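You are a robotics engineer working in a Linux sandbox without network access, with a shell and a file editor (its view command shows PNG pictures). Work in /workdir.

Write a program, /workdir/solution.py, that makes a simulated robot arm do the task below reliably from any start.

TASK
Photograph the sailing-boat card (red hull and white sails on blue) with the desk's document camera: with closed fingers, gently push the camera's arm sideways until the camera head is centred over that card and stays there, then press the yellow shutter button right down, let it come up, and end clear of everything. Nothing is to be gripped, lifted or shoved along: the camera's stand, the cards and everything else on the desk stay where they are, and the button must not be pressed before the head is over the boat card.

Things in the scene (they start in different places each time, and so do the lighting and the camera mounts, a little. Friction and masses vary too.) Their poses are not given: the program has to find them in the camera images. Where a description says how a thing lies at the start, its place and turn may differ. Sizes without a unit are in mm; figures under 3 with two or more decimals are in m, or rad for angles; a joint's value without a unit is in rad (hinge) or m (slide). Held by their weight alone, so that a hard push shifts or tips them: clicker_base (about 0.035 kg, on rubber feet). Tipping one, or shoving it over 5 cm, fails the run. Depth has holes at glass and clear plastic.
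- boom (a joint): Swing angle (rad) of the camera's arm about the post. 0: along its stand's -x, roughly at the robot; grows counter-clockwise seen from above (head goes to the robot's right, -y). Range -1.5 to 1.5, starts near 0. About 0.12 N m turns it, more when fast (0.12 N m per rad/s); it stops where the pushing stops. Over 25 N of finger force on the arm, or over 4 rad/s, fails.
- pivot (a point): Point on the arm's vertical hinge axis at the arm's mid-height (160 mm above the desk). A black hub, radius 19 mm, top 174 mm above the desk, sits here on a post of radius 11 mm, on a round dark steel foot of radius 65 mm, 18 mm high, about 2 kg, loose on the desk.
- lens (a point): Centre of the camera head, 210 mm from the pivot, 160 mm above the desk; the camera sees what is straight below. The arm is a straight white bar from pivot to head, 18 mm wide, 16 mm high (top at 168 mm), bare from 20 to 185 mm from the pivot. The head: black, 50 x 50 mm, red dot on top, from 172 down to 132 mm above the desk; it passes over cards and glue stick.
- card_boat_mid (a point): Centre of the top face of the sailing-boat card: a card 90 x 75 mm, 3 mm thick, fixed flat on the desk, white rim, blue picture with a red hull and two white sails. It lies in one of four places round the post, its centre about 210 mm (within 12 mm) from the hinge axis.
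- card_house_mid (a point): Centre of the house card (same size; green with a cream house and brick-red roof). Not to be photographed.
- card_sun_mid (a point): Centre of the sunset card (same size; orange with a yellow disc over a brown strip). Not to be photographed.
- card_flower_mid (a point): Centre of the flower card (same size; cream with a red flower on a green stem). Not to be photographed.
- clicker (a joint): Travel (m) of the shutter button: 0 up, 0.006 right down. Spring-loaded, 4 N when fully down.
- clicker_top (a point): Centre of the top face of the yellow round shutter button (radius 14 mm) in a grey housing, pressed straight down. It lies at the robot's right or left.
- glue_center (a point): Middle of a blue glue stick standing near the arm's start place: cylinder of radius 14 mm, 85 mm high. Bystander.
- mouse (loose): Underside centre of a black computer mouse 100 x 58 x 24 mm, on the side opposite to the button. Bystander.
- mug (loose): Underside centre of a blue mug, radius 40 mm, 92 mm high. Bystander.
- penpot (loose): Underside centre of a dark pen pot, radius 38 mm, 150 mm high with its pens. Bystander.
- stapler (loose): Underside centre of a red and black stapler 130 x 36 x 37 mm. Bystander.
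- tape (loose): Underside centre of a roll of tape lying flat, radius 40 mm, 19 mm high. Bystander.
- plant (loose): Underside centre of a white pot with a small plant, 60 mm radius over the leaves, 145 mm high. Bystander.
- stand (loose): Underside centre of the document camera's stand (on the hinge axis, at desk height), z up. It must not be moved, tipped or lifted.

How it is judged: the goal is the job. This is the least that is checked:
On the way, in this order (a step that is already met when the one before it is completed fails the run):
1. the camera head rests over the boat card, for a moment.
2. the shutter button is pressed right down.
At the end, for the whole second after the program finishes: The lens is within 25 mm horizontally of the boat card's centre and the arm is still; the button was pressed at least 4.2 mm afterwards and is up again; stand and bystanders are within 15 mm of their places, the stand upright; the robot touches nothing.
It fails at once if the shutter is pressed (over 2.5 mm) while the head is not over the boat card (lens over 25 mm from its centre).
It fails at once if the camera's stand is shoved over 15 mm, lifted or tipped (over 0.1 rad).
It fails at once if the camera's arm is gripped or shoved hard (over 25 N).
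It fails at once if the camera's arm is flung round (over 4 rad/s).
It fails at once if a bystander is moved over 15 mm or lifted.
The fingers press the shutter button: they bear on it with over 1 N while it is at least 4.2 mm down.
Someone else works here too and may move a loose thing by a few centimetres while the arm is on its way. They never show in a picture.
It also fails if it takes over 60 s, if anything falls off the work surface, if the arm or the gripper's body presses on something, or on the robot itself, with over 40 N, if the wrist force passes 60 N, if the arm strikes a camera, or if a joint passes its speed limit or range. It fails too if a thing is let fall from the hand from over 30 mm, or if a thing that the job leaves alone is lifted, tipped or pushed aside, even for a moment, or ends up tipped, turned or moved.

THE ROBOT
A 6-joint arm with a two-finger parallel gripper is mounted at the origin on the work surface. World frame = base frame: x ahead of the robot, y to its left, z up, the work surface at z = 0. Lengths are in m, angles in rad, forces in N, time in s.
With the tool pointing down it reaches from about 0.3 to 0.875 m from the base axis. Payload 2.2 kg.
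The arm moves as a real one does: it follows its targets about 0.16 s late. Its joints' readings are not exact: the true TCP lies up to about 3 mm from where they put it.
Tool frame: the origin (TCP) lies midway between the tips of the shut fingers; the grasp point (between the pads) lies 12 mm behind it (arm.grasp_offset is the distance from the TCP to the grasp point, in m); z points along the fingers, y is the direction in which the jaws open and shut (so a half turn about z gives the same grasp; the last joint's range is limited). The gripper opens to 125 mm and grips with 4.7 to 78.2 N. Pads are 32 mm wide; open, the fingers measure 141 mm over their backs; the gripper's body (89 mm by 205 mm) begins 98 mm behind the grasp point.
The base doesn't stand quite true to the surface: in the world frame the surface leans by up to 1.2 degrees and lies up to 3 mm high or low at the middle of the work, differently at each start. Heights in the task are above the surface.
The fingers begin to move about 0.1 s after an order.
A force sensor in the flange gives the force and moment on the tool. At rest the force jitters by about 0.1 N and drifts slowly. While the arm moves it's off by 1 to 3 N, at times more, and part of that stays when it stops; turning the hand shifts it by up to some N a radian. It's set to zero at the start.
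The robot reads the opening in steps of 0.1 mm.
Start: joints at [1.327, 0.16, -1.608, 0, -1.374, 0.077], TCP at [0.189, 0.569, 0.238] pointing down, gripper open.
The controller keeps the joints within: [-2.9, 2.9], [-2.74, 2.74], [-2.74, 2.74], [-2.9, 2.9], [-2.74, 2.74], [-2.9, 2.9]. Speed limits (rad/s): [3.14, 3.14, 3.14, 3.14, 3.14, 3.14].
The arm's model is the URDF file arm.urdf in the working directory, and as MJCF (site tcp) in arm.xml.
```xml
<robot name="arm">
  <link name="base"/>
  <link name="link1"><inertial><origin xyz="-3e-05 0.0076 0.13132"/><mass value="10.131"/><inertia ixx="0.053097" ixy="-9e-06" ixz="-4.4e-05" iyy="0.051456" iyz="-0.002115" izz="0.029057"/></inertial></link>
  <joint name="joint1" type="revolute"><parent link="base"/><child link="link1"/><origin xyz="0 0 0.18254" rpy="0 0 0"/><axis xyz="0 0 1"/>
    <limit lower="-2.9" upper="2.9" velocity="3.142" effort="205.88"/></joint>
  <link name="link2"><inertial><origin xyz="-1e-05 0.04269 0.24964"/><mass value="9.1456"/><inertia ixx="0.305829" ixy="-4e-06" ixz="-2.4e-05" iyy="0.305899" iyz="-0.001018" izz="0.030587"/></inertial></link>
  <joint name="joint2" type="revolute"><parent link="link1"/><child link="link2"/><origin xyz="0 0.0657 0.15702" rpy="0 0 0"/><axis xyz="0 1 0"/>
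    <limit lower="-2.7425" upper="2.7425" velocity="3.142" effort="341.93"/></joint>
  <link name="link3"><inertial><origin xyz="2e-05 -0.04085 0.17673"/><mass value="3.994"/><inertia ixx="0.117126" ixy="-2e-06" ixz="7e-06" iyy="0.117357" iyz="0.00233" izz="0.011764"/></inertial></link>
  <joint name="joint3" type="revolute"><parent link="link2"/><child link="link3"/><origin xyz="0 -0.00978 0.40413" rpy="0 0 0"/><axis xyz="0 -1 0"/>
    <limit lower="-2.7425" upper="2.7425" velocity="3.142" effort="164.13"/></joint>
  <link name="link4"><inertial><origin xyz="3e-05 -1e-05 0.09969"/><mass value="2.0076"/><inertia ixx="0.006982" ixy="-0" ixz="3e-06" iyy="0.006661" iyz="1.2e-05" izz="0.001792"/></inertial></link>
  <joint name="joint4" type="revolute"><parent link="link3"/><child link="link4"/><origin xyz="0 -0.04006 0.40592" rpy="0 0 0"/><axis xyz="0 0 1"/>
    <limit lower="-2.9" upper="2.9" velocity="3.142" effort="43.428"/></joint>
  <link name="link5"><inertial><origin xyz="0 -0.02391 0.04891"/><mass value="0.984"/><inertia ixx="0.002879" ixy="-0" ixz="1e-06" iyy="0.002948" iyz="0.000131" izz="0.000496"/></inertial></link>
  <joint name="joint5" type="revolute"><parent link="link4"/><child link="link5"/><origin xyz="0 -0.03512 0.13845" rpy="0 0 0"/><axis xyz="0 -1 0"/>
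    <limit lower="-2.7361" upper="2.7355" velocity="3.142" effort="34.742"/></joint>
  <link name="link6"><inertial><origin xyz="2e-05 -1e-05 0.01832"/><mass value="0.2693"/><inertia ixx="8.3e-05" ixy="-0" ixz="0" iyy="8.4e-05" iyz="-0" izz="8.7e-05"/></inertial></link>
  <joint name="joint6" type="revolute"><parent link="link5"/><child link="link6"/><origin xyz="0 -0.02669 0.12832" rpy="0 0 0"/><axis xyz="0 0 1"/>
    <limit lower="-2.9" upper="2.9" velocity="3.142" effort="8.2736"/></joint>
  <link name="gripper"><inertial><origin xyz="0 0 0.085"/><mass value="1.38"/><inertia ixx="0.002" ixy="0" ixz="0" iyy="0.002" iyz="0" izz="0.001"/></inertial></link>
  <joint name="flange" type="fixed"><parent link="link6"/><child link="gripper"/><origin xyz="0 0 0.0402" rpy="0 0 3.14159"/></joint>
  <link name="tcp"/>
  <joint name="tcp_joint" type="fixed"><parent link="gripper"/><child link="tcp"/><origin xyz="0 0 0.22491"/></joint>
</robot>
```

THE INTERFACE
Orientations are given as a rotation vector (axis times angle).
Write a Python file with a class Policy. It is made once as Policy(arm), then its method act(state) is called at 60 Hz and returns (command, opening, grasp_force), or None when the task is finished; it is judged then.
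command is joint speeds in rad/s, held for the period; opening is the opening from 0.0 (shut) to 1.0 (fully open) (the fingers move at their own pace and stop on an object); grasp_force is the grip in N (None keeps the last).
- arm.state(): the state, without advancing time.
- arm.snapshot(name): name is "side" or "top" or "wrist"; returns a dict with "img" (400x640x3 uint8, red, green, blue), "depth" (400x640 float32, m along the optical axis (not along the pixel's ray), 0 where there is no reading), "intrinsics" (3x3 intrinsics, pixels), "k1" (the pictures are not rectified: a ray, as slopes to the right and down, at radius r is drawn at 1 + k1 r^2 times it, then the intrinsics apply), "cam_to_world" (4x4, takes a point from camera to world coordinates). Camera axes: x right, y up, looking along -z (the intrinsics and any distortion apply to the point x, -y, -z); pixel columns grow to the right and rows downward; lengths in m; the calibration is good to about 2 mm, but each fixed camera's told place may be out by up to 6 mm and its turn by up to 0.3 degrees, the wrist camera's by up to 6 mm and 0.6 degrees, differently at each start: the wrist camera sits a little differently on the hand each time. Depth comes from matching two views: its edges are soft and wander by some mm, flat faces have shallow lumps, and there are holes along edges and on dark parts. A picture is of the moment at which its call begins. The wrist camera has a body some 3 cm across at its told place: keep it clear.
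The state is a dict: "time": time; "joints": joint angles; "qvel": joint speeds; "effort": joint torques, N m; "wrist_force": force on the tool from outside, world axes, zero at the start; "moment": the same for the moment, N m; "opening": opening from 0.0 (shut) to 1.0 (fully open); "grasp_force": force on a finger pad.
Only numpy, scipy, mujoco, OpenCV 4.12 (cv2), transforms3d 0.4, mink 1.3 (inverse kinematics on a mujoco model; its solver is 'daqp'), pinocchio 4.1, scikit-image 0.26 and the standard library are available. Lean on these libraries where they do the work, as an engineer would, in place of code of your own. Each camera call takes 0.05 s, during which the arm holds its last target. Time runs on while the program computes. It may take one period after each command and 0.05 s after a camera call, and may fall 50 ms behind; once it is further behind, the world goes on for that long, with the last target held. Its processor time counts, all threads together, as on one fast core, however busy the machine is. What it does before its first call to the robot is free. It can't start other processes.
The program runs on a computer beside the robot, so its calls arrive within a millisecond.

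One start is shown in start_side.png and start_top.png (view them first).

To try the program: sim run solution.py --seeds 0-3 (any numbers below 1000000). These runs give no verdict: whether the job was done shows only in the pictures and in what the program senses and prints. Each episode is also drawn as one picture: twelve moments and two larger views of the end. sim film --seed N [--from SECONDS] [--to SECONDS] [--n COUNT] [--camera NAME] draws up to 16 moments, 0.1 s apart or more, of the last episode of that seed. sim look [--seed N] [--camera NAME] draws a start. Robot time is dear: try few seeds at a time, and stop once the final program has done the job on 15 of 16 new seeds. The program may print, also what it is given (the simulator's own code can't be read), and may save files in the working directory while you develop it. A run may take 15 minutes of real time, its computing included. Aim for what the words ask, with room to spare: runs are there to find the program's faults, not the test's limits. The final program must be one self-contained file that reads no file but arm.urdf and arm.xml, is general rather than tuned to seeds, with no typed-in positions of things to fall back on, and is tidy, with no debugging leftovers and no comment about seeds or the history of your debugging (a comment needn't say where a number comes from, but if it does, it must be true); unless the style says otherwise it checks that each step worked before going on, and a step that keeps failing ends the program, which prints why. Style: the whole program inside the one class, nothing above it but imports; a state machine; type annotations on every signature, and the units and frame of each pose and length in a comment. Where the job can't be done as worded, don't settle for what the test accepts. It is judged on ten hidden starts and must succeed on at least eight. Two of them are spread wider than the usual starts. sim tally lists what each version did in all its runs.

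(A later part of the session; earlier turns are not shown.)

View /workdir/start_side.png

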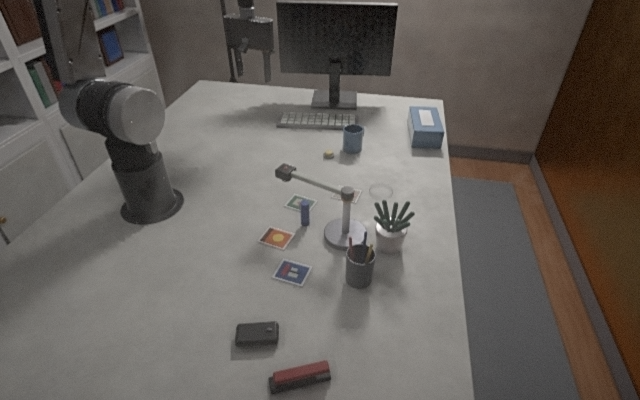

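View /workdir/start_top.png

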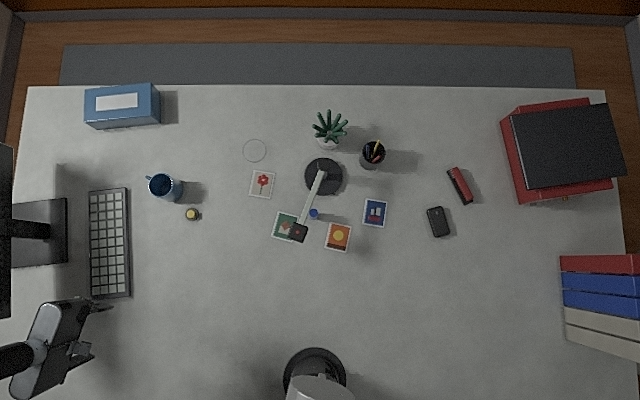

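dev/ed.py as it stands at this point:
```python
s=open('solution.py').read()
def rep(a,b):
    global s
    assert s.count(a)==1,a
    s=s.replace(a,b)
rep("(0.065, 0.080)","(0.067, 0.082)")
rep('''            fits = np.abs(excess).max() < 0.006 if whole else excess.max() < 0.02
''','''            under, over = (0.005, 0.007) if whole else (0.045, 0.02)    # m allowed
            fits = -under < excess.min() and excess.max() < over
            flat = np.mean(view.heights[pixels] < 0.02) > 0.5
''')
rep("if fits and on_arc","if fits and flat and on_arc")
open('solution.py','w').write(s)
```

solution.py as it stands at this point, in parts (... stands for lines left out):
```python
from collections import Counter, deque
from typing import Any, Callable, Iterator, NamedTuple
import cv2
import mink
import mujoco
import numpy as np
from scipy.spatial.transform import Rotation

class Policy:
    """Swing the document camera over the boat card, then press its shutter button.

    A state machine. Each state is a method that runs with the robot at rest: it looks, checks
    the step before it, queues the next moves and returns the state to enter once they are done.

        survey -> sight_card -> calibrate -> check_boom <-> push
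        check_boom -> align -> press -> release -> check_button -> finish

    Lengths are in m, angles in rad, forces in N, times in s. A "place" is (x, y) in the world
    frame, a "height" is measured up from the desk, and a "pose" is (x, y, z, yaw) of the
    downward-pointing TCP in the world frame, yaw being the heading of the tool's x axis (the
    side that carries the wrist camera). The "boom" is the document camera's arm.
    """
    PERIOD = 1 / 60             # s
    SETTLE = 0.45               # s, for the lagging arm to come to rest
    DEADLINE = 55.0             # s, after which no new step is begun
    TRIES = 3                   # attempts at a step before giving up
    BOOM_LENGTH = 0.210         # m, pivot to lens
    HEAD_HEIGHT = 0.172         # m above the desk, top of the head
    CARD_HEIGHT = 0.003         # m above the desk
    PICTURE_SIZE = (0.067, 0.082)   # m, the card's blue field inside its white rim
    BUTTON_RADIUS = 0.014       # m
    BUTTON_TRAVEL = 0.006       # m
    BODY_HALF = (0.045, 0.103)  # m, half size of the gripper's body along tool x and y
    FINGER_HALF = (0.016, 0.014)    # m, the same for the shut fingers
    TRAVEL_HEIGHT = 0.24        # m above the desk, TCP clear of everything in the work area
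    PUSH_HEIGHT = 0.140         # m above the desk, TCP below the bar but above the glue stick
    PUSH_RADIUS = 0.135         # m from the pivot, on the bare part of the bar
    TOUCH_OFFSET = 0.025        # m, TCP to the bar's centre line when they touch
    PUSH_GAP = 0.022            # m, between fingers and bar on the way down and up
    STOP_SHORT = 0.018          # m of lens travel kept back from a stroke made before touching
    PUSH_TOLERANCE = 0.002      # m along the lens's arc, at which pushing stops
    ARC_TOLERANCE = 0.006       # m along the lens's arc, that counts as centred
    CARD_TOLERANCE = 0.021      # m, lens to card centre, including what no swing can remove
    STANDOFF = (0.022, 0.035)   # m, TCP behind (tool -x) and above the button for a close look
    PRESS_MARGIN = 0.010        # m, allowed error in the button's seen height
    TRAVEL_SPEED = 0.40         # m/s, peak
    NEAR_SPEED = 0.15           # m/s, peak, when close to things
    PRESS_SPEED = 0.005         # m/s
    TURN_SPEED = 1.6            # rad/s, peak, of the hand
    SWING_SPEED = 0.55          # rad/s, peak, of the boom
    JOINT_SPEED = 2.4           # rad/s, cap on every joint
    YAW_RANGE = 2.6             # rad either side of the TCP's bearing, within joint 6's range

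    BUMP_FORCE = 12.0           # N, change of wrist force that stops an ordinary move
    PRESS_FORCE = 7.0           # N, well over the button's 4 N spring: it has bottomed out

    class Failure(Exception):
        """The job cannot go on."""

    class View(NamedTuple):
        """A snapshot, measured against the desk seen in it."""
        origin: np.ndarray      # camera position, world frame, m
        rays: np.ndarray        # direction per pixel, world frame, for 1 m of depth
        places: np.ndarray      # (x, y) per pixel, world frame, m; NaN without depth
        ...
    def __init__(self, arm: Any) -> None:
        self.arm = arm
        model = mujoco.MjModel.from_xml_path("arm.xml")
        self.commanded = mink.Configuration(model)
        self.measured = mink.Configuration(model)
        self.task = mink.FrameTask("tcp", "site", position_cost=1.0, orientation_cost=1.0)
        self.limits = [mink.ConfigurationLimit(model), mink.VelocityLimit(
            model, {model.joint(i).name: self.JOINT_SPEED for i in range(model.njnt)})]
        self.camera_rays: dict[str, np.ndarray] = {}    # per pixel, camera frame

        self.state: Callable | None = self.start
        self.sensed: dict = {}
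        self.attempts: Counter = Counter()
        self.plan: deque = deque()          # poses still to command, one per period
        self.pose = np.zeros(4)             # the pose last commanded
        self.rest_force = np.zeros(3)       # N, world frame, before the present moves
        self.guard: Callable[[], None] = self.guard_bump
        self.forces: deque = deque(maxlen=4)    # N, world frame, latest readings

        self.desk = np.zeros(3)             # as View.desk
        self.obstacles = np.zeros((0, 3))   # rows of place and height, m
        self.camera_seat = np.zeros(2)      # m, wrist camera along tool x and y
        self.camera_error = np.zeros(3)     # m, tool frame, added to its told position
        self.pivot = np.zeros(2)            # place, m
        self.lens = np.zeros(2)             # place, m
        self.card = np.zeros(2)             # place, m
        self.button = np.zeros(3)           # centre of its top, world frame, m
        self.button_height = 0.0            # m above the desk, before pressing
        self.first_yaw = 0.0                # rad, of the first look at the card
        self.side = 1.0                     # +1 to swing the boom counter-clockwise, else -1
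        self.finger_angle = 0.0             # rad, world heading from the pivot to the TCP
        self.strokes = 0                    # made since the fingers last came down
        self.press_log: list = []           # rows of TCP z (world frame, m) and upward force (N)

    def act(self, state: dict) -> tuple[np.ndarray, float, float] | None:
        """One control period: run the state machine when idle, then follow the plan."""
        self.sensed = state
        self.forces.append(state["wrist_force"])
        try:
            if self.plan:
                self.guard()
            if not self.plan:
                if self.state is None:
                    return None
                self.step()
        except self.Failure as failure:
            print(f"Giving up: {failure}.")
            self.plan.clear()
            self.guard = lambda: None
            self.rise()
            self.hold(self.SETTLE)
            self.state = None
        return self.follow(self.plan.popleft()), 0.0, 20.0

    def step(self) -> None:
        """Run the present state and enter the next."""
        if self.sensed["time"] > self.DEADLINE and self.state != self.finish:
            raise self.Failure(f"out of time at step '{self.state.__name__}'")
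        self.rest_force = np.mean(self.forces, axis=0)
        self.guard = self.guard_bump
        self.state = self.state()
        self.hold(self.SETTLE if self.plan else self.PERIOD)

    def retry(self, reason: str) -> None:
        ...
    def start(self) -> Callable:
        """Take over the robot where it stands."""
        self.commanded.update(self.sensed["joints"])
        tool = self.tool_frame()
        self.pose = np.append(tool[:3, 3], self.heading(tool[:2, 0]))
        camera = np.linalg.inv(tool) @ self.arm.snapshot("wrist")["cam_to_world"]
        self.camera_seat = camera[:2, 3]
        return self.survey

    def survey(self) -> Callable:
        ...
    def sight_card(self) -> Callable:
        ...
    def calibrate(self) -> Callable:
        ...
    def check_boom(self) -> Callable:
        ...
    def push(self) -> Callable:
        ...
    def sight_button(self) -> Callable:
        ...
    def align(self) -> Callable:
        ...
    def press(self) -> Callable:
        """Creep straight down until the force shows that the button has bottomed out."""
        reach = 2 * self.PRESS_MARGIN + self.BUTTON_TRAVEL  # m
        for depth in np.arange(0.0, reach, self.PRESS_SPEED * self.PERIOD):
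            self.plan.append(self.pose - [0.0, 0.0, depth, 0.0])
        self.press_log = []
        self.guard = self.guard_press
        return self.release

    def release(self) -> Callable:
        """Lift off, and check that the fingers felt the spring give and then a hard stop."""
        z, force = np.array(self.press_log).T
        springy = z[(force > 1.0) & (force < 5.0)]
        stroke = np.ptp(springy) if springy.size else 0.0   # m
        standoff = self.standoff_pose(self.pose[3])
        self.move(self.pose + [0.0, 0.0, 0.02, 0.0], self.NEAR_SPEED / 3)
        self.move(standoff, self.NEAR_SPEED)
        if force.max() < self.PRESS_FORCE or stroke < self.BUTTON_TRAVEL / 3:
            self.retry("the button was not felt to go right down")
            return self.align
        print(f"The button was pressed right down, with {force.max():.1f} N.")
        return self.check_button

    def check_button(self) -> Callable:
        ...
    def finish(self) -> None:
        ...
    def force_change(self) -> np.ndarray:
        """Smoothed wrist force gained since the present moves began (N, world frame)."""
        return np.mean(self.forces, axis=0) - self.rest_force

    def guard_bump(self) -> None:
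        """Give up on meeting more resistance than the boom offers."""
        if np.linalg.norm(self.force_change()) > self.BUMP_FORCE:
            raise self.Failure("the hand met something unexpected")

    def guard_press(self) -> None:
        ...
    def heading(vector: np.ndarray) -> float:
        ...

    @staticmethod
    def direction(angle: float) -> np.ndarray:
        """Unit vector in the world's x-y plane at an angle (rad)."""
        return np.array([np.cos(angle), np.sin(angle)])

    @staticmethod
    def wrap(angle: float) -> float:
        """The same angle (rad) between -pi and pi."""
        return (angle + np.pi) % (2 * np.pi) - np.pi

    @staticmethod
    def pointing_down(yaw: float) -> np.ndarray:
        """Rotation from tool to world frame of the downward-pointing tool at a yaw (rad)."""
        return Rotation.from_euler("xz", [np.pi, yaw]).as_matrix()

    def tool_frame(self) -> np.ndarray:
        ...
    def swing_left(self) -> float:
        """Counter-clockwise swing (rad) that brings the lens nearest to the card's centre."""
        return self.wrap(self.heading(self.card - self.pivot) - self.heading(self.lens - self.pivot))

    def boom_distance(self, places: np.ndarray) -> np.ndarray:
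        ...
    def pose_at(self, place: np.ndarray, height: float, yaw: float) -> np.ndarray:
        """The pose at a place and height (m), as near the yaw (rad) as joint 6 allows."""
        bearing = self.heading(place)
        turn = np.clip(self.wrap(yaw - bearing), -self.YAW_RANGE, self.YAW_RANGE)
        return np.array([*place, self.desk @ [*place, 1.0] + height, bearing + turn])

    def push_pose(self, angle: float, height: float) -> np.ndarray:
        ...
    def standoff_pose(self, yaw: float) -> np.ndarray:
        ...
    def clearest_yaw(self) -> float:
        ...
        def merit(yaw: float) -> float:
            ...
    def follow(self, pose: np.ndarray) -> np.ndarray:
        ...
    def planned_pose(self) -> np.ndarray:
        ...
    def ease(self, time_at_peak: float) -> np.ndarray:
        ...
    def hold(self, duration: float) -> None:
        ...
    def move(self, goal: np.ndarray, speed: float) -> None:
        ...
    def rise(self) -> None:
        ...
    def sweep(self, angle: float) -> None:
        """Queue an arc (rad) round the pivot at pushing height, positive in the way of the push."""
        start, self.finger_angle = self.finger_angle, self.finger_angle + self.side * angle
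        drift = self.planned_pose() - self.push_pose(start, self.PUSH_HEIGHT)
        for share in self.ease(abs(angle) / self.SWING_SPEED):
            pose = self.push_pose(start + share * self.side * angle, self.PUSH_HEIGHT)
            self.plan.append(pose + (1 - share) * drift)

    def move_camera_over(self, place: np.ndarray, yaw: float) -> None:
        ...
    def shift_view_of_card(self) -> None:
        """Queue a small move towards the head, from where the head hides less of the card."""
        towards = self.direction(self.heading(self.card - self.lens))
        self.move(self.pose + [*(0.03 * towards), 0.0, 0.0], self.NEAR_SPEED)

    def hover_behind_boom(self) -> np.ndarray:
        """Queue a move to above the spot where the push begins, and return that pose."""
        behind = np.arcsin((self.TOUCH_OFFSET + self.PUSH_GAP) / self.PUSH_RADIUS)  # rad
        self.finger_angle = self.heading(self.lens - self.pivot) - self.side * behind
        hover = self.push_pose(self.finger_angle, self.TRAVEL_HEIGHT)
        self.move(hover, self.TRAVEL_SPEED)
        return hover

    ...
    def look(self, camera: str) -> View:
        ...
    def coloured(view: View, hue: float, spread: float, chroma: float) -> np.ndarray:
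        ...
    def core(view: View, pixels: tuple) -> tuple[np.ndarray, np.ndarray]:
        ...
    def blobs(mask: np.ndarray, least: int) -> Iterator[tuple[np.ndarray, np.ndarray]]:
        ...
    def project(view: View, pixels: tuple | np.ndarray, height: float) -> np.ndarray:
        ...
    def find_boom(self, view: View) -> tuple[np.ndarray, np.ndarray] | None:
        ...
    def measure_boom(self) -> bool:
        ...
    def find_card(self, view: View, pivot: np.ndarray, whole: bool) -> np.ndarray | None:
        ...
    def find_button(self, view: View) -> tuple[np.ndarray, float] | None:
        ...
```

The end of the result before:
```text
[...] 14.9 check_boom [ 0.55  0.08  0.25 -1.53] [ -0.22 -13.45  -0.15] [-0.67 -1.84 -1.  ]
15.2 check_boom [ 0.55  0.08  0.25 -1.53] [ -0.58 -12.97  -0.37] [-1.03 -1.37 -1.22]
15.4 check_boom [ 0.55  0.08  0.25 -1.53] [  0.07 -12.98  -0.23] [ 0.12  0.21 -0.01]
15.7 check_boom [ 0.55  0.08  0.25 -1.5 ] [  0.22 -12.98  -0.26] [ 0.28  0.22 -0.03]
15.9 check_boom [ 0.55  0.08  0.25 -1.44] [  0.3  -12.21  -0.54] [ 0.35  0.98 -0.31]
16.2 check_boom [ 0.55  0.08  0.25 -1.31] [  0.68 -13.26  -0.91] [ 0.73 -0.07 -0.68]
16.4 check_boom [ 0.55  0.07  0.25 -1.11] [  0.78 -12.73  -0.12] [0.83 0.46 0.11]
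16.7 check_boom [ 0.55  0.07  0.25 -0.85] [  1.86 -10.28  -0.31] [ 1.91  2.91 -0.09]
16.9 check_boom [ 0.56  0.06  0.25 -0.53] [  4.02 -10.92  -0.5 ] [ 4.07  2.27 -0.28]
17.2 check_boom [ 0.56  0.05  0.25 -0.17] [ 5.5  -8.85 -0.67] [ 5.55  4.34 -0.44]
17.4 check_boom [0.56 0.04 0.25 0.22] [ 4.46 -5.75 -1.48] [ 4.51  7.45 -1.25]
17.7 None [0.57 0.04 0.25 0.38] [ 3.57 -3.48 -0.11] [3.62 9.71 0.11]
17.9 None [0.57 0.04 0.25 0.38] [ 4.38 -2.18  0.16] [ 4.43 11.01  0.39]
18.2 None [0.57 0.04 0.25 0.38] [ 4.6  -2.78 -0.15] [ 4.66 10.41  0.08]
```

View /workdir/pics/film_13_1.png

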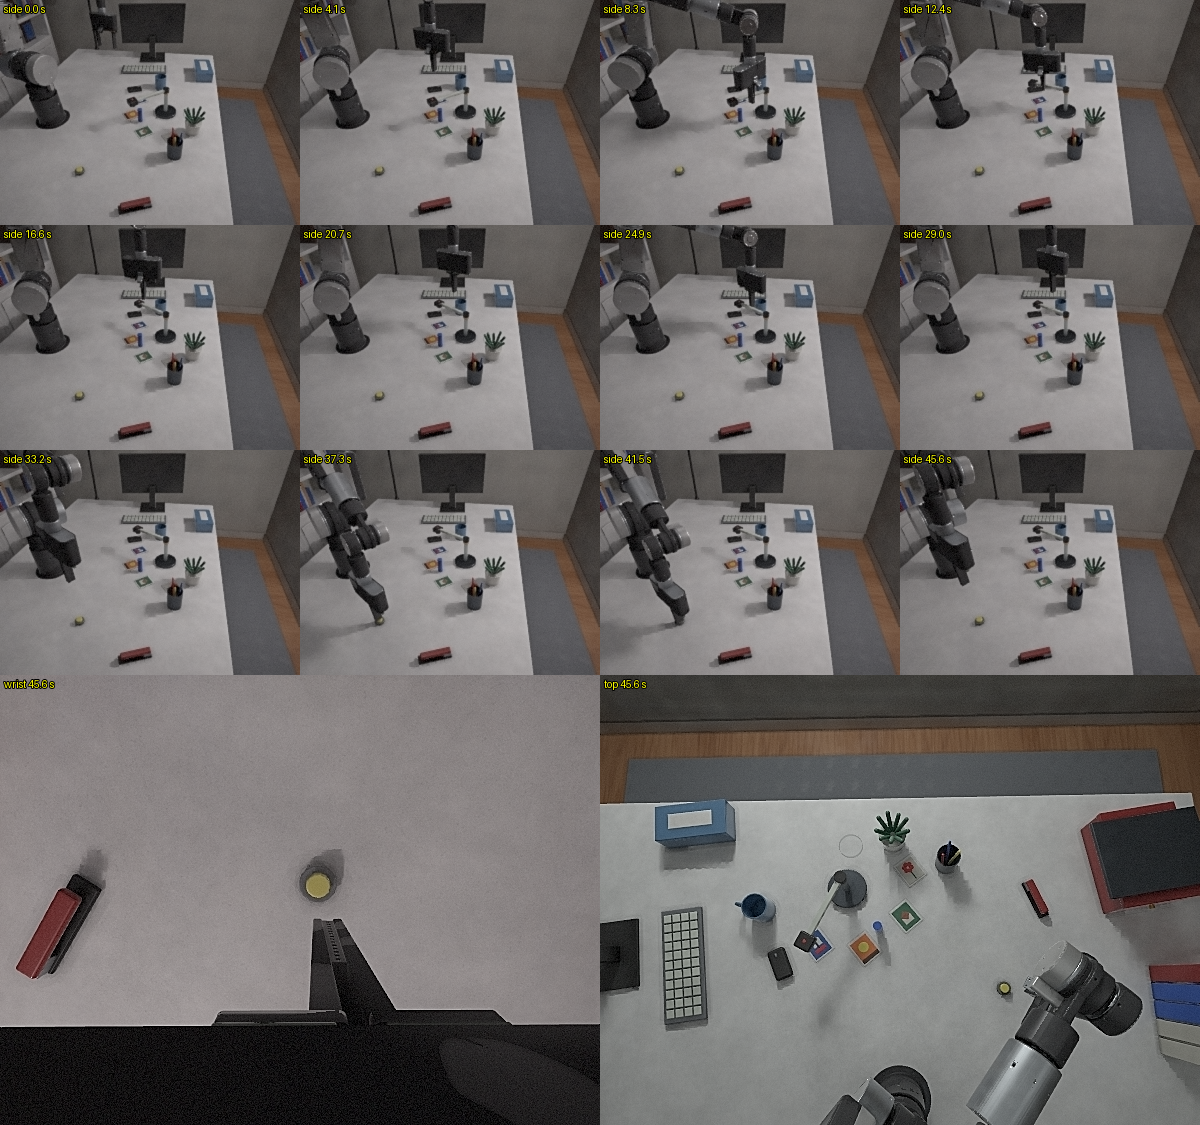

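```bash
cd /workdir; cat > dev/f2.py <<'E'
import pickle,sys,numpy as np,mink,mujoco
np.set_printoptions(precision=1,suppress=True,linewidth=200)
c=mink.Configuration(mujoco.MjModel.from_xml_path('arm.xml'))
for f in sys.argv[1:]:
  S,L=pickle.load(open(f,'rb'));print(f)
  print(np.array([l[0]['joints'] for l in L[:12]])[:,:4].T*1000)
  for i in range(1,len(L)):
    if L[i][3] is not L[i-1][3]:
        st,p=L[i][0],L[i-1][1];c.update(st['joints']);T=c.get_transform_frame_to_world('tcp','site').as_matrix()
        print(f"{st['time']:.1f}",L[i-1][2],(T[:3,3]-p[:3])*1000,T[:2,2]*1000,st['qvel']*1000)
E
python dev/f2.py dev/r_*.pkl
```

```text
dev/r_4747_4406.pkl
[[ 1326.9  1326.8  1326.8  1326.8  1326.8  1326.9  1326.9  1326.9  1327.   1327.1  1327.1  1327.1]
 [  160.1   160.2   159.4   158.5   157.3   156.    154.9   153.8   152.8   152.    151.2   150.6]
 [-1618.1 -1618.1 -1618.8 -1619.8 -1620.7 -1621.5 -1622.  -1622.2 -1622.3 -1622.3 -1622.2 -1622.2]
 [    2.5     2.5     2.5     2.2     1.8     1.4     0.9     0.5    -0.     -0.3    -0.6    -0.8]]
0.1 survey [ 0.1 -0.  -0. ] [-4.8 -9.3] [-2.7  1.3  1.7  1.4 -1.4  0.1]
2.4 sight_card [4.3 2.5 5.6] [9.5 4.2] [-2.8  2.3  4.1 -0.3 -1.2  0.1]
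4.7 calibrate [4.8 1.4 5.5] [9.5 2.2] [-0.9 -0.6 -0.4  0.6  2.4 -1.2]
6.8 check_boom [ 5.2 -0.2  5.4] [10.2 -0.9] [ 2.8  1.4 -1.1 -1.5 -0.9  1.4]
8.8 push [ 6.3 -0.1  5.7] [10.8 -0.7] [ 0.7  2.6 -3.3 -1.4  0.5 -1.5]
13.8 push [6.1 1.6 5.4] [10.3  2.3] [ 3.1  1.6 -0.7 -0.6  0.1  1.4]
15.0 push [6.1 1.7 5.6] [10.6  2.3] [-1.8  3.1  2.7  0.4 -1.3 -2.3]
17.1 check_boom [4.9 1.  5.2] [9.4 1.7] [ 1.2  1.2  3.8 -0.3  0.2 -1.7]
21.8 check_boom [4.9 1.4 5.7] [10.   2.7] [ 3.5  0.5 -0.6 -0.1  0.7  0.2]
23.8 push [5.9 2.  5.7] [10.4  3. ] [-1.   0.8  2.6  0.   4.2 -3.5]
25.0 push [5.9 1.9 5.3] [10.   2.6] [-0.3 -2.3 -0.2 -1.2  2.3 -6.4]
26.1 push [6.1 1.9 5.6] [10.7  2.8] [-1.1 -4.1 -0.6 -1.  -1.7  1.6]
27.0 push [5.7 1.9 5.4] [9.8 2.7] [-0.1 -1.2 -1.9  0.6  1.1 -0.8]
29.1 check_boom [4.7 1.4 5.2] [9.1 2.5] [-0.1 -2.   4.4  0.3  1.8 -1.4]
32.3 sight_button [ 3.7 -3.3  5.8] [ 7.3 -7.6] [-4.5  1.7 -0.8  2.2  0.2 -0.4]
35.2 align [ 5.1 -5.2  5.2] [ 7.1 -8.2] [-0.2  4.  -0.2  3.   0.   0.8]
36.5 press [ 5.2 -5.5  5. ] [ 6.7 -8.5] [-1.7 -2.9 -0.3  3.9 -1.4 -2.3]
41.3 release [ 5.  -5.6  5.7] [ 5.5 -7.7] [-1.8  0.4  1.6 -1.2 -0.6  2. ]
dev/r_4934_4405.pkl
[[ 1326.7  1326.7  1326.7  1326.8  1326.8  1326.8  1326.8  1326.8  1326.8  1326.9  1327.   1327. ]
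 [  160.1   160.1   160.1   160.    160.    159.9   159.9   159.8   159.8   159.6   159.6   159.5]
 [-1607.9 -1607.8 -1607.9 -1607.9 -1607.9 -1607.9 -1607.9 -1607.8 -1607.8 -1607.8 -1607.8 -1607.8]
 [    2.5     2.5     2.4     2.2     1.8     1.3     0.8     0.4    -0.     -0.3    -0.6    -0.7]]
0.1 survey [ 0.1 -0.   0. ] [-2.4  0.3] [-1.1  2.4 -0.1  1.3  1.8  0.5]
3.8 sight_card [ 0.1 -1.   0.2] [ 0.3 -2.8] [-2.1  1.8  1.8  0.1  1.6 -0.6]
6.1 calibrate [ 0.6 -1.1  0.3] [ 1.3 -2.3] [ 3.2  1.1 -2.4 -1.6 -2.3 -1.6]
7.8 check_boom [ 0.  -1.  -0.6] [-0.4 -2.6] [-0.6 -1.6  0.4 -0.8 -1.3 -0.1]
9.9 push [ 0.6 -0.8  0.4] [ 1.4 -1.9] [-0.2  1.8 -0.2  0.6  0.9  1. ]
11.9 push [ 0.3 -0.6  0.1] [ 0.6 -2.2] [ 0.2 -1.7  0.4  2.   0.4 -3.6]
13.1 push [ 0.2 -1.1  0.1] [ 0.4 -2.8] [ 1.   2.5 -0.3 -0.8  2.3 -2. ]
15.3 check_boom [ 0.2 -1.1 -0.3] [ 0.  -2.6] [ 2.3  2.7  0.1 -1.1  0.3 -1.4]
```

```bash
cd /workdir; cat > dev/ed.py <<'E'
s=open('solution.py').read()
def rep(a,b):
    global s
    assert s.count(a)==1,a
    s=s.replace(a,b)
rep('''        self.rest_force = np.mean(self.forces, axis=0)
        self.guard = self.guard_bump
''','''        # The joints come to rest a little off their targets, so go on from where they really are.
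        tool = self.tool_frame()
        self.commanded.update(self.sensed["joints"])
        self.pose = np.append(tool[:3, 3], self.unwrap(self.heading(tool[:2, 0]), self.pose[3]))
        self.rest_force = np.mean(self.forces, axis=0)
        self.guard = self.guard_bump
''')
rep('''        """Take over the robot where it stands."""
        self.commanded.update(self.sensed["joints"])
        tool = self.tool_frame()
        self.pose = np.append(tool[:3, 3], self.heading(tool[:2, 0]))
        camera = np.linalg.inv(tool) @''','''        """Note where the wrist camera sits on the hand."""
        camera = np.linalg.inv(self.tool_frame()) @''')
rep('''    def wrap(angle: float) -> float:
        """The same angle (rad) between -pi and pi."""
        return (angle + np.pi) % (2 * np.pi) - np.pi
''','''    def unwrap(angle: float, near: float) -> float:
        """The same angle (rad), brought within half a turn of another."""
        return near + (angle - near + np.pi) % (2 * np.pi) - np.pi
''')
rep('''        return self.wrap(self.heading(self.card - self.pivot) - self.heading(self.lens - self.pivot))
''','''        boom = self.heading(self.lens - self.pivot)
        return self.unwrap(self.heading(self.card - self.pivot), boom) - boom
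''')
rep('''        turn = np.clip(self.wrap(yaw - bearing), -self.YAW_RANGE, self.YAW_RANGE)
        return np.array([*place, self.desk @ [*place, 1.0] + height, bearing + turn])
''','''        yaw = np.clip(yaw, bearing - self.YAW_RANGE, bearing + self.YAW_RANGE)
        return np.array([*place, self.desk @ [*place, 1.0] + height, yaw])
''')
rep('''        start, self.finger_angle = self.finger_angle, self.finger_angle + self.side * angle
''','''        start = self.unwrap(self.heading(self.planned_pose()[:2] - self.pivot), self.finger_angle)
        self.finger_angle = start + self.side * angle
''')
rep('''        self.finger_angle = self.heading(self.lens - self.pivot) - self.side * behind
''','''        self.finger_angle = self.unwrap(self.heading(self.lens - self.pivot) - self.side * behind,
                                        self.heading(self.lens) - self.side * np.pi / 2)
''')
rep('''        """Give up on meeting more resistance than the boom offers."""
        if np.linalg.norm(self.force_change()) > self.BUMP_FORCE:
            raise self.Failure("the hand met something unexpected")
''','''        """Give up on a sudden force; the baseline follows the sensor's drift as the hand turns."""
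        change = self.force_change()
        if np.linalg.norm(change) > self.BUMP_FORCE:
            raise self.Failure("the hand met something unexpected")
        self.rest_force = self.rest_force + change * self.PERIOD / self.DRIFT_TIME
''')
rep('''    PRESS_FORCE =''','''    DRIFT_TIME = 0.3            # s, slower changes of wrist force are put down to the sensor
    PRESS_FORCE =''')
rep("# N, change of wrist force that stops an ordinary move","# N, jump in wrist force that stops an ordinary move")
rep('''        self.guard: Callable[[], None] = self.guard_bump''','''        self.guard: Callable | None = None  # watches the wrist force during the present moves''')
rep('''            if self.plan:
                self.guard()''','''            if self.plan and self.guard is not None:
                self.guard()''')
rep("self.guard = lambda: None","self.guard = None")
rep("# N, world frame, before the present moves","# N, world frame, the reading without contact")
rep("Smoothed wrist force gained since the present moves began","Smoothed wrist force above its reading without contact")
rep('''        springy = z[(force > 1.0) & (force < 5.0)]
        stroke = np.ptp(springy) if springy.size else 0.0   # m
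        standoff = self.standoff_pose(self.pose[3])
''','''        above_stop = z - z.min()    # m
        on_spring = force[(above_stop > 0.0015) & (above_stop < 0.004)]
        in_air = force[(above_stop > self.BUTTON_TRAVEL + 0.001) & (above_stop < 0.010)]
        spring = np.median(on_spring) if on_spring.size else 0.0    # N
        spring -= np.median(in_air) if in_air.size else 0.0
        self.guard = None
''')
rep("self.move(standoff, self.NEAR_SPEED)\n","self.move(self.standoff_pose(self.pose[3]), self.NEAR_SPEED)\n")
rep("stroke < self.BUTTON_TRAVEL / 3","spring < self.SPRING_FORCE")
rep('''bottomed out

    class''','''bottomed out
    SPRING_FORCE = 1.0          # N, the least the spring must be felt to give on the way down

    class''')
rep('''        """Queue a small move towards the head, from where the head hides less of the card."""
        towards = self.direction(self.heading(self.card - self.lens))
        self.move(self.pose + [*(0.03 * towards), 0.0, 0.0], self.NEAR_SPEED)''','''        """Queue a small move away from the head, so that it hides less of the card."""
        away = self.direction(self.heading(self.card - self.lens))
        self.move(self.pose + [*(0.03 * away), 0.0, 0.0], self.NEAR_SPEED)''')
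rep('''        survey -> sight_card -> calibrate -> check_boom <-> push
        check_boom -> align''','''        start -> survey -> sight_card -> calibrate -> check_boom <-> push
        check_boom -> sight_button -> align''')
open('solution.py','w').write(s)
E
python dev/ed.py; rm dev/r_*; cat solution.py dev/wrap.py > dev/dbg.py; sim run dev/dbg.py --seeds 5-8
```

```text
seed 5: ran (34.98 s)
  peaks (forces smoothed over 0.04 s; joint_speed as a share of its limit): {'wrist_N': 11.73, 'joint_speed': 0.64}
  printed:
    0.0 start 
    0.1 survey piv[0.7043 0.0503] lens[0.4999 0.0984] left 266.5mm side 1.0 card[ 0.5995 -0.1275] err[0. 0.] btn[0.4917 0.286  0.023 ] h 0.0000 yaw 0.59
    4.5 sight_card  card[ 0.608  -0.1257] err[0. 0.]
    6.8 calibrate  card[ 0.6042 -0.1252] err[-0.0029 -0.0026]
    8.7 check_boom piv[0.706 0.054] lens[0.5013 0.1008] left 268.5mm side 1.0
    10.7 push piv[0.7051 0.0525] lens[0.5006 0.1001] left 269.5mm side 1.0
    15.9 push piv[0.7083 0.0509] lens[ 0.5852 -0.1193] left 19.4mm side 1.0
    17.1 push piv[0.7085 0.0511] lens[ 0.6021 -0.1299] left -0.6mm side 1.0
    The head rests 4.6 mm from the boat card's centre.
    19.3 check_boom piv[0.7073 0.0525] lens[ 0.6026 -0.1295] left -0.8mm side 1.0
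    21.6 sight_button  btn[0.4925 0.2903 0.024 ] h 0.0000 yaw -0.97
    24.6 align  btn[0.4935 0.2885 0.0238] h 0.0224 yaw -0.97
    25.9 press 
    The button was pressed right down, with 11.0 N.
    29.5 release 10.0:0.1 9.4:0.3 8.3:-0.2 7.4:0.0 6.4:0.1 5.4:0.2 4.4:0.1 3.4:0.0 2.4:0.2 1.6:1.1 0.6:1.4 -0.4:1.9 -1.4:2.2 -2.4:3.1 -3.4:3.6 -4.4:4.4 -4.5:9.7 -4.6:11.0
    31.4 check_button 
    Done: the boat card has been photographed.
    33.7 finish 
    {'survey': 0, 'sight_card': 3.7, 'calibrate': 3.6, 'check_boom': 3.9, 'push': 2.4, 'sight_button': 3.5, 'align': 2.8, 'press': 1.6, 'release': 11.4, 'check_button': 12.7, 'finish': 2.3, None: 0.2} j6 2.44
    dev/r_6041_6771.pkl
seed 6: ran (31.33 s)
  peaks (forces smoothed over 0.04 s; joint_speed as a share of its limit): {'wrist_N': 11.72, 'joint_speed': 0.56}
  printed:
    0.0 start 
    0.1 survey piv[0.6736 0.038 ] lens[0.4636 0.0394] left -69.5mm side -1.0 card[0.4906 0.1023] err[0. 0.] btn[ 0.4194 -0.3882  0.0266] h 0.0000 yaw -0.59
    2.9 sight_card  card[0.4794 0.1083] err[0. 0.]
    5.3 calibrate  card[0.4826 0.1077] err[ 0.003  -0.0013]
    6.8 check_boom piv[0.6774 0.0378] lens[0.4675 0.0444] left -65.7mm side -1.0
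    8.9 push piv[0.677  0.0385] lens[0.4671 0.0445] left -65.8mm side -1.0
    10.8 push piv[0.6778 0.0402] lens[0.4746 0.093 ] left -16.5mm side -1.0
    12.1 push piv[0.678 0.04 ] lens[0.4801 0.1101] left 1.5mm side -1.0
    The head rests 3.7 mm from the boat card's centre.
    14.2 check_boom piv[0.6776 0.0381] lens[0.4806 0.1107] left 2.1mm side -1.0
    17.0 sight_button  btn[ 0.4237 -0.3855  0.0274] h 0.0000 yaw 1.66
    19.9 align  btn[ 0.4222 -0.3835  0.0282] h 0.0227 yaw 1.66
    21.3 press 
    The button was pressed right down, with 11.1 N.
    25.9 release 9.9:0.0 9.6:0.2 9.3:0.4 7.7:0.5 6.5:0.2 5.5:0.3 4.5:0.1 3.5:-0.4 2.5:0.3 1.5:0.4 0.5:0.4 -0.5:0.5 -1.5:0.6 -2.5:0.2 -3.5:0.6 -4.4:1.5 -5.4:2.0 -6.4:2.5 -7.4:3.1 -8.4:3.9 -9.4:4.8 -9.7:9.4 -9.7:11.0
    27.8 check_button 
    Done: the boat card has been photographed.
    30.0 finish 
    {'survey': 0, 'sight_card': 5.7, 'calibrate': 3.1, 'check_boom': 3.9, 'push': 2.7, 'sight_button': 3.5, 'align': 2.4, 'press': 1.9, 'release': 11.8, 'check_button': 13.2, 'finish': 2.4, None: 0.2} j6 2.38
    dev/r_4826_6770.pkl
seed 7: ran (34.33 s)
  peaks (forces smoothed over 0.04 s; joint_speed as a share of its limit): {'wrist_N': 11.97, 'joint_speed': 0.54}
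  printed:
    0.0 start 
    0.1 survey piv[ 0.683  -0.0697] lens[ 0.4833 -0.0049] left -250.0mm side -1.0 card[0.6684 0.1494] err[0. 0.] btn[ 0.4305 -0.3788  0.016 ] h 0.0000 yaw -0.58
    3.2 sight_card  card[0.6696 0.1576] err[0. 0.]
    5.6 calibrate  card[0.6723 0.1549] err[0.0037 0.0008]
    7.0 check_boom piv[ 0.6856 -0.064 ] lens[0.4857 0.0004] left -251.6mm side -1.0
    9.1 push piv[ 0.6849 -0.0626] lens[0.4847 0.0009] left -253.2mm side -1.0
    14.1 push piv[ 0.69   -0.0626] lens[0.6551 0.1445] left -18.0mm side -1.0
    15.3 push piv[ 0.6897 -0.063 ] lens[0.6737 0.1464] left 0.7mm side -1.0
    The head rests 8.2 mm from the boat card's centre.
    17.4 check_boom piv[ 0.6874 -0.0627] lens[0.6736 0.1468] left 0.7mm side -1.0
    20.4 sight_button  btn[ 0.4348 -0.3774  0.0161] h 0.0000 yaw 0.49
    23.4 align  btn[ 0.435  -0.3754  0.0165] h 0.0226 yaw 0.48
    24.7 press 
    The button was pressed right down, with 11.6 N.
    28.9 release 10.0:0.0 9.6:0.1 8.7:0.4 7.9:0.5 7.0:1.1 5.6:0.6 4.5:0.1 3.5:0.2 2.5:0.2 1.5:0.2 0.5:0.2 -0.5:0.1 -1.3:1.4 -2.4:1.7 -3.4:2.0 -4.4:2.7 -5.4:3.2 -6.4:3.9 -7.3:5.3 -7.5:10.6 -7.5:11.5
    30.8 check_button 
    Done: the boat card has been photographed.
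    33.0 finish 
    {'survey': 0, 'sight_card': 5.0, 'calibrate': 5.4, 'check_boom': 3.5, 'push': 2.8, 'sight_button': 4.1, 'align': 2.4, 'press': 1.2, 'release': 12.2, 'check_button': 13.7, 'finish': 2.0, None: 0.3} j6 1.67
    dev/r_6722_6773.pkl
seed 8: ran (32.65 s)
  peaks (forces smoothed over 0.04 s; joint_speed as a share of its limit): {'wrist_N': 13.6, 'joint_speed': 0.63}
  printed:
    0.0 start 
    0.1 survey piv[ 0.6291 -0.0587] lens[ 0.4198 -0.076 ] left 102.1mm side 1.0 card[ 0.4432 -0.1776] err[0. 0.] btn[0.3356 0.3118 0.0267] h 0.0000 yaw 0.42
    4.4 sight_card  card[ 0.4437 -0.1753] err[0. 0.]
    6.8 calibrate  card[ 0.447  -0.1734] err[ 0.0038 -0.0004]
    8.0 check_boom piv[ 0.6312 -0.0616] lens[ 0.4215 -0.0726] left 103.5mm side 1.0
    10.1 push piv[ 0.6307 -0.0636] lens[ 0.421  -0.0734] left 103.3mm side 1.0
    12.7 push piv[ 0.6329 -0.0652] lens[ 0.443  -0.1547] left 18.3mm side 1.0
    13.8 push piv[ 0.6333 -0.0648] lens[ 0.453  -0.1724] left -2.2mm side 1.0
    The head rests 6.6 mm from the boat card's centre.
    16.0 check_boom piv[ 0.6323 -0.0626] lens[ 0.4535 -0.1728] left -2.8mm side 1.0
    18.8 sight_button  btn[0.3335 0.3183 0.0227] h 0.0000 yaw -1.34
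    21.7 align  btn[0.3354 0.316  0.0232] h 0.0225 yaw -1.34
    23.1 press 
    The button was pressed right down, with 12.1 N.
    27.2 release 9.9:0.0 9.5:0.1 8.5:-0.2 7.5:-0.2 6.5:-0.3 5.5:-0.2 4.5:-0.3 3.5:0.0 2.5:-0.3 1.5:0.1 0.5:-0.2 -0.5:0.0 -1.3:0.9 -2.4:1.6 -3.4:1.8 -4.4:2.6 -5.4:2.6 -6.4:3.5 -7.1:5.9 -7.3:11.6 -7.3:12.1
    29.1 check_button 
    Done: the boat card has been photographed.
    31.3 finish 
    {'survey': 0, 'sight_card': 4.1, 'calibrate': 5.1, 'check_boom': 5.7, 'push': 2.7, 'sight_button': 4.7, 'align': 2.9, 'press': 1.1, 'release': 12.7, 'check_button': 15.2, 'finish': 2.8, None: 0.3} j6 2.34
    dev/r_4469_6772.pkl
seed 5 drawn, picture: /workdir/pics/film_17_5.png
seed 6 drawn, picture: /workdir/pics/film_17_6.png
seed 7 drawn, picture: /workdir/pics/film_17_7.png
seed 8 drawn, picture: /workdir/pics/film_17_8.png
4 run
```

```bash
cd /workdir; cat > dev/sheet.py <<'E'
import pickle,sys,numpy as np,cv2
rows=[]
for f in sys.argv[1:]:
    S,L=pickle.load(open(f,'rb'))
    ims=[]
    for st,n,d,q,e in S[2:]:
        im=cv2.resize(d['img'][...,::-1],(384,240),interpolation=cv2.INTER_AREA);cv2.putText(im,st,(5,230),0,.5,(0,255,255));ims.append(im)
    ims=(ims+[ims[0]*0]*10)[:10];rows+=[np.hstack(ims[:5]),np.hstack(ims[5:])]
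cv2.imwrite('dev/m.png',np.vstack(rows))
E
python dev/sheet.py dev/r_6041* dev/r_4826* dev/r_6722*; sim film --seed 5 --from 9 --to 31 --n 12 --camera side; sim tally
```

View /workdir/dev/m.png

View /workdir/pics/film_17_5.png

```text
picture: /workdir/pics/part_0_5.png
version 1, dev/grab.py: 2 runs, on seeds 0-1; peak wrist force 0 N, highest fall 0 mm, largest shift of a thing to be left alone 0 mm
version 2, dev/tour.py: 1 runs, on seeds 0; peak wrist force 1 N, highest fall 0 mm, largest shift of a thing to be left alone 0 mm
version 3, dev/grab.py: 8 runs, on seeds 2-9; peak wrist force 1 N, highest fall 0 mm, largest shift of a thing to be left alone 0 mm
version 4, dev/dbg.py: 2 runs, on seeds 0-1; peak wrist force 12 N, highest fall 0 mm, largest shift of a thing to be left alone 5 mm
version 5, dev/dbg.py: 4 runs, on seeds 5-8; peak wrist force 14 N, highest fall 0 mm, largest shift of a thing to be left alone 3 mm
The program as it stands hasn't run.
```

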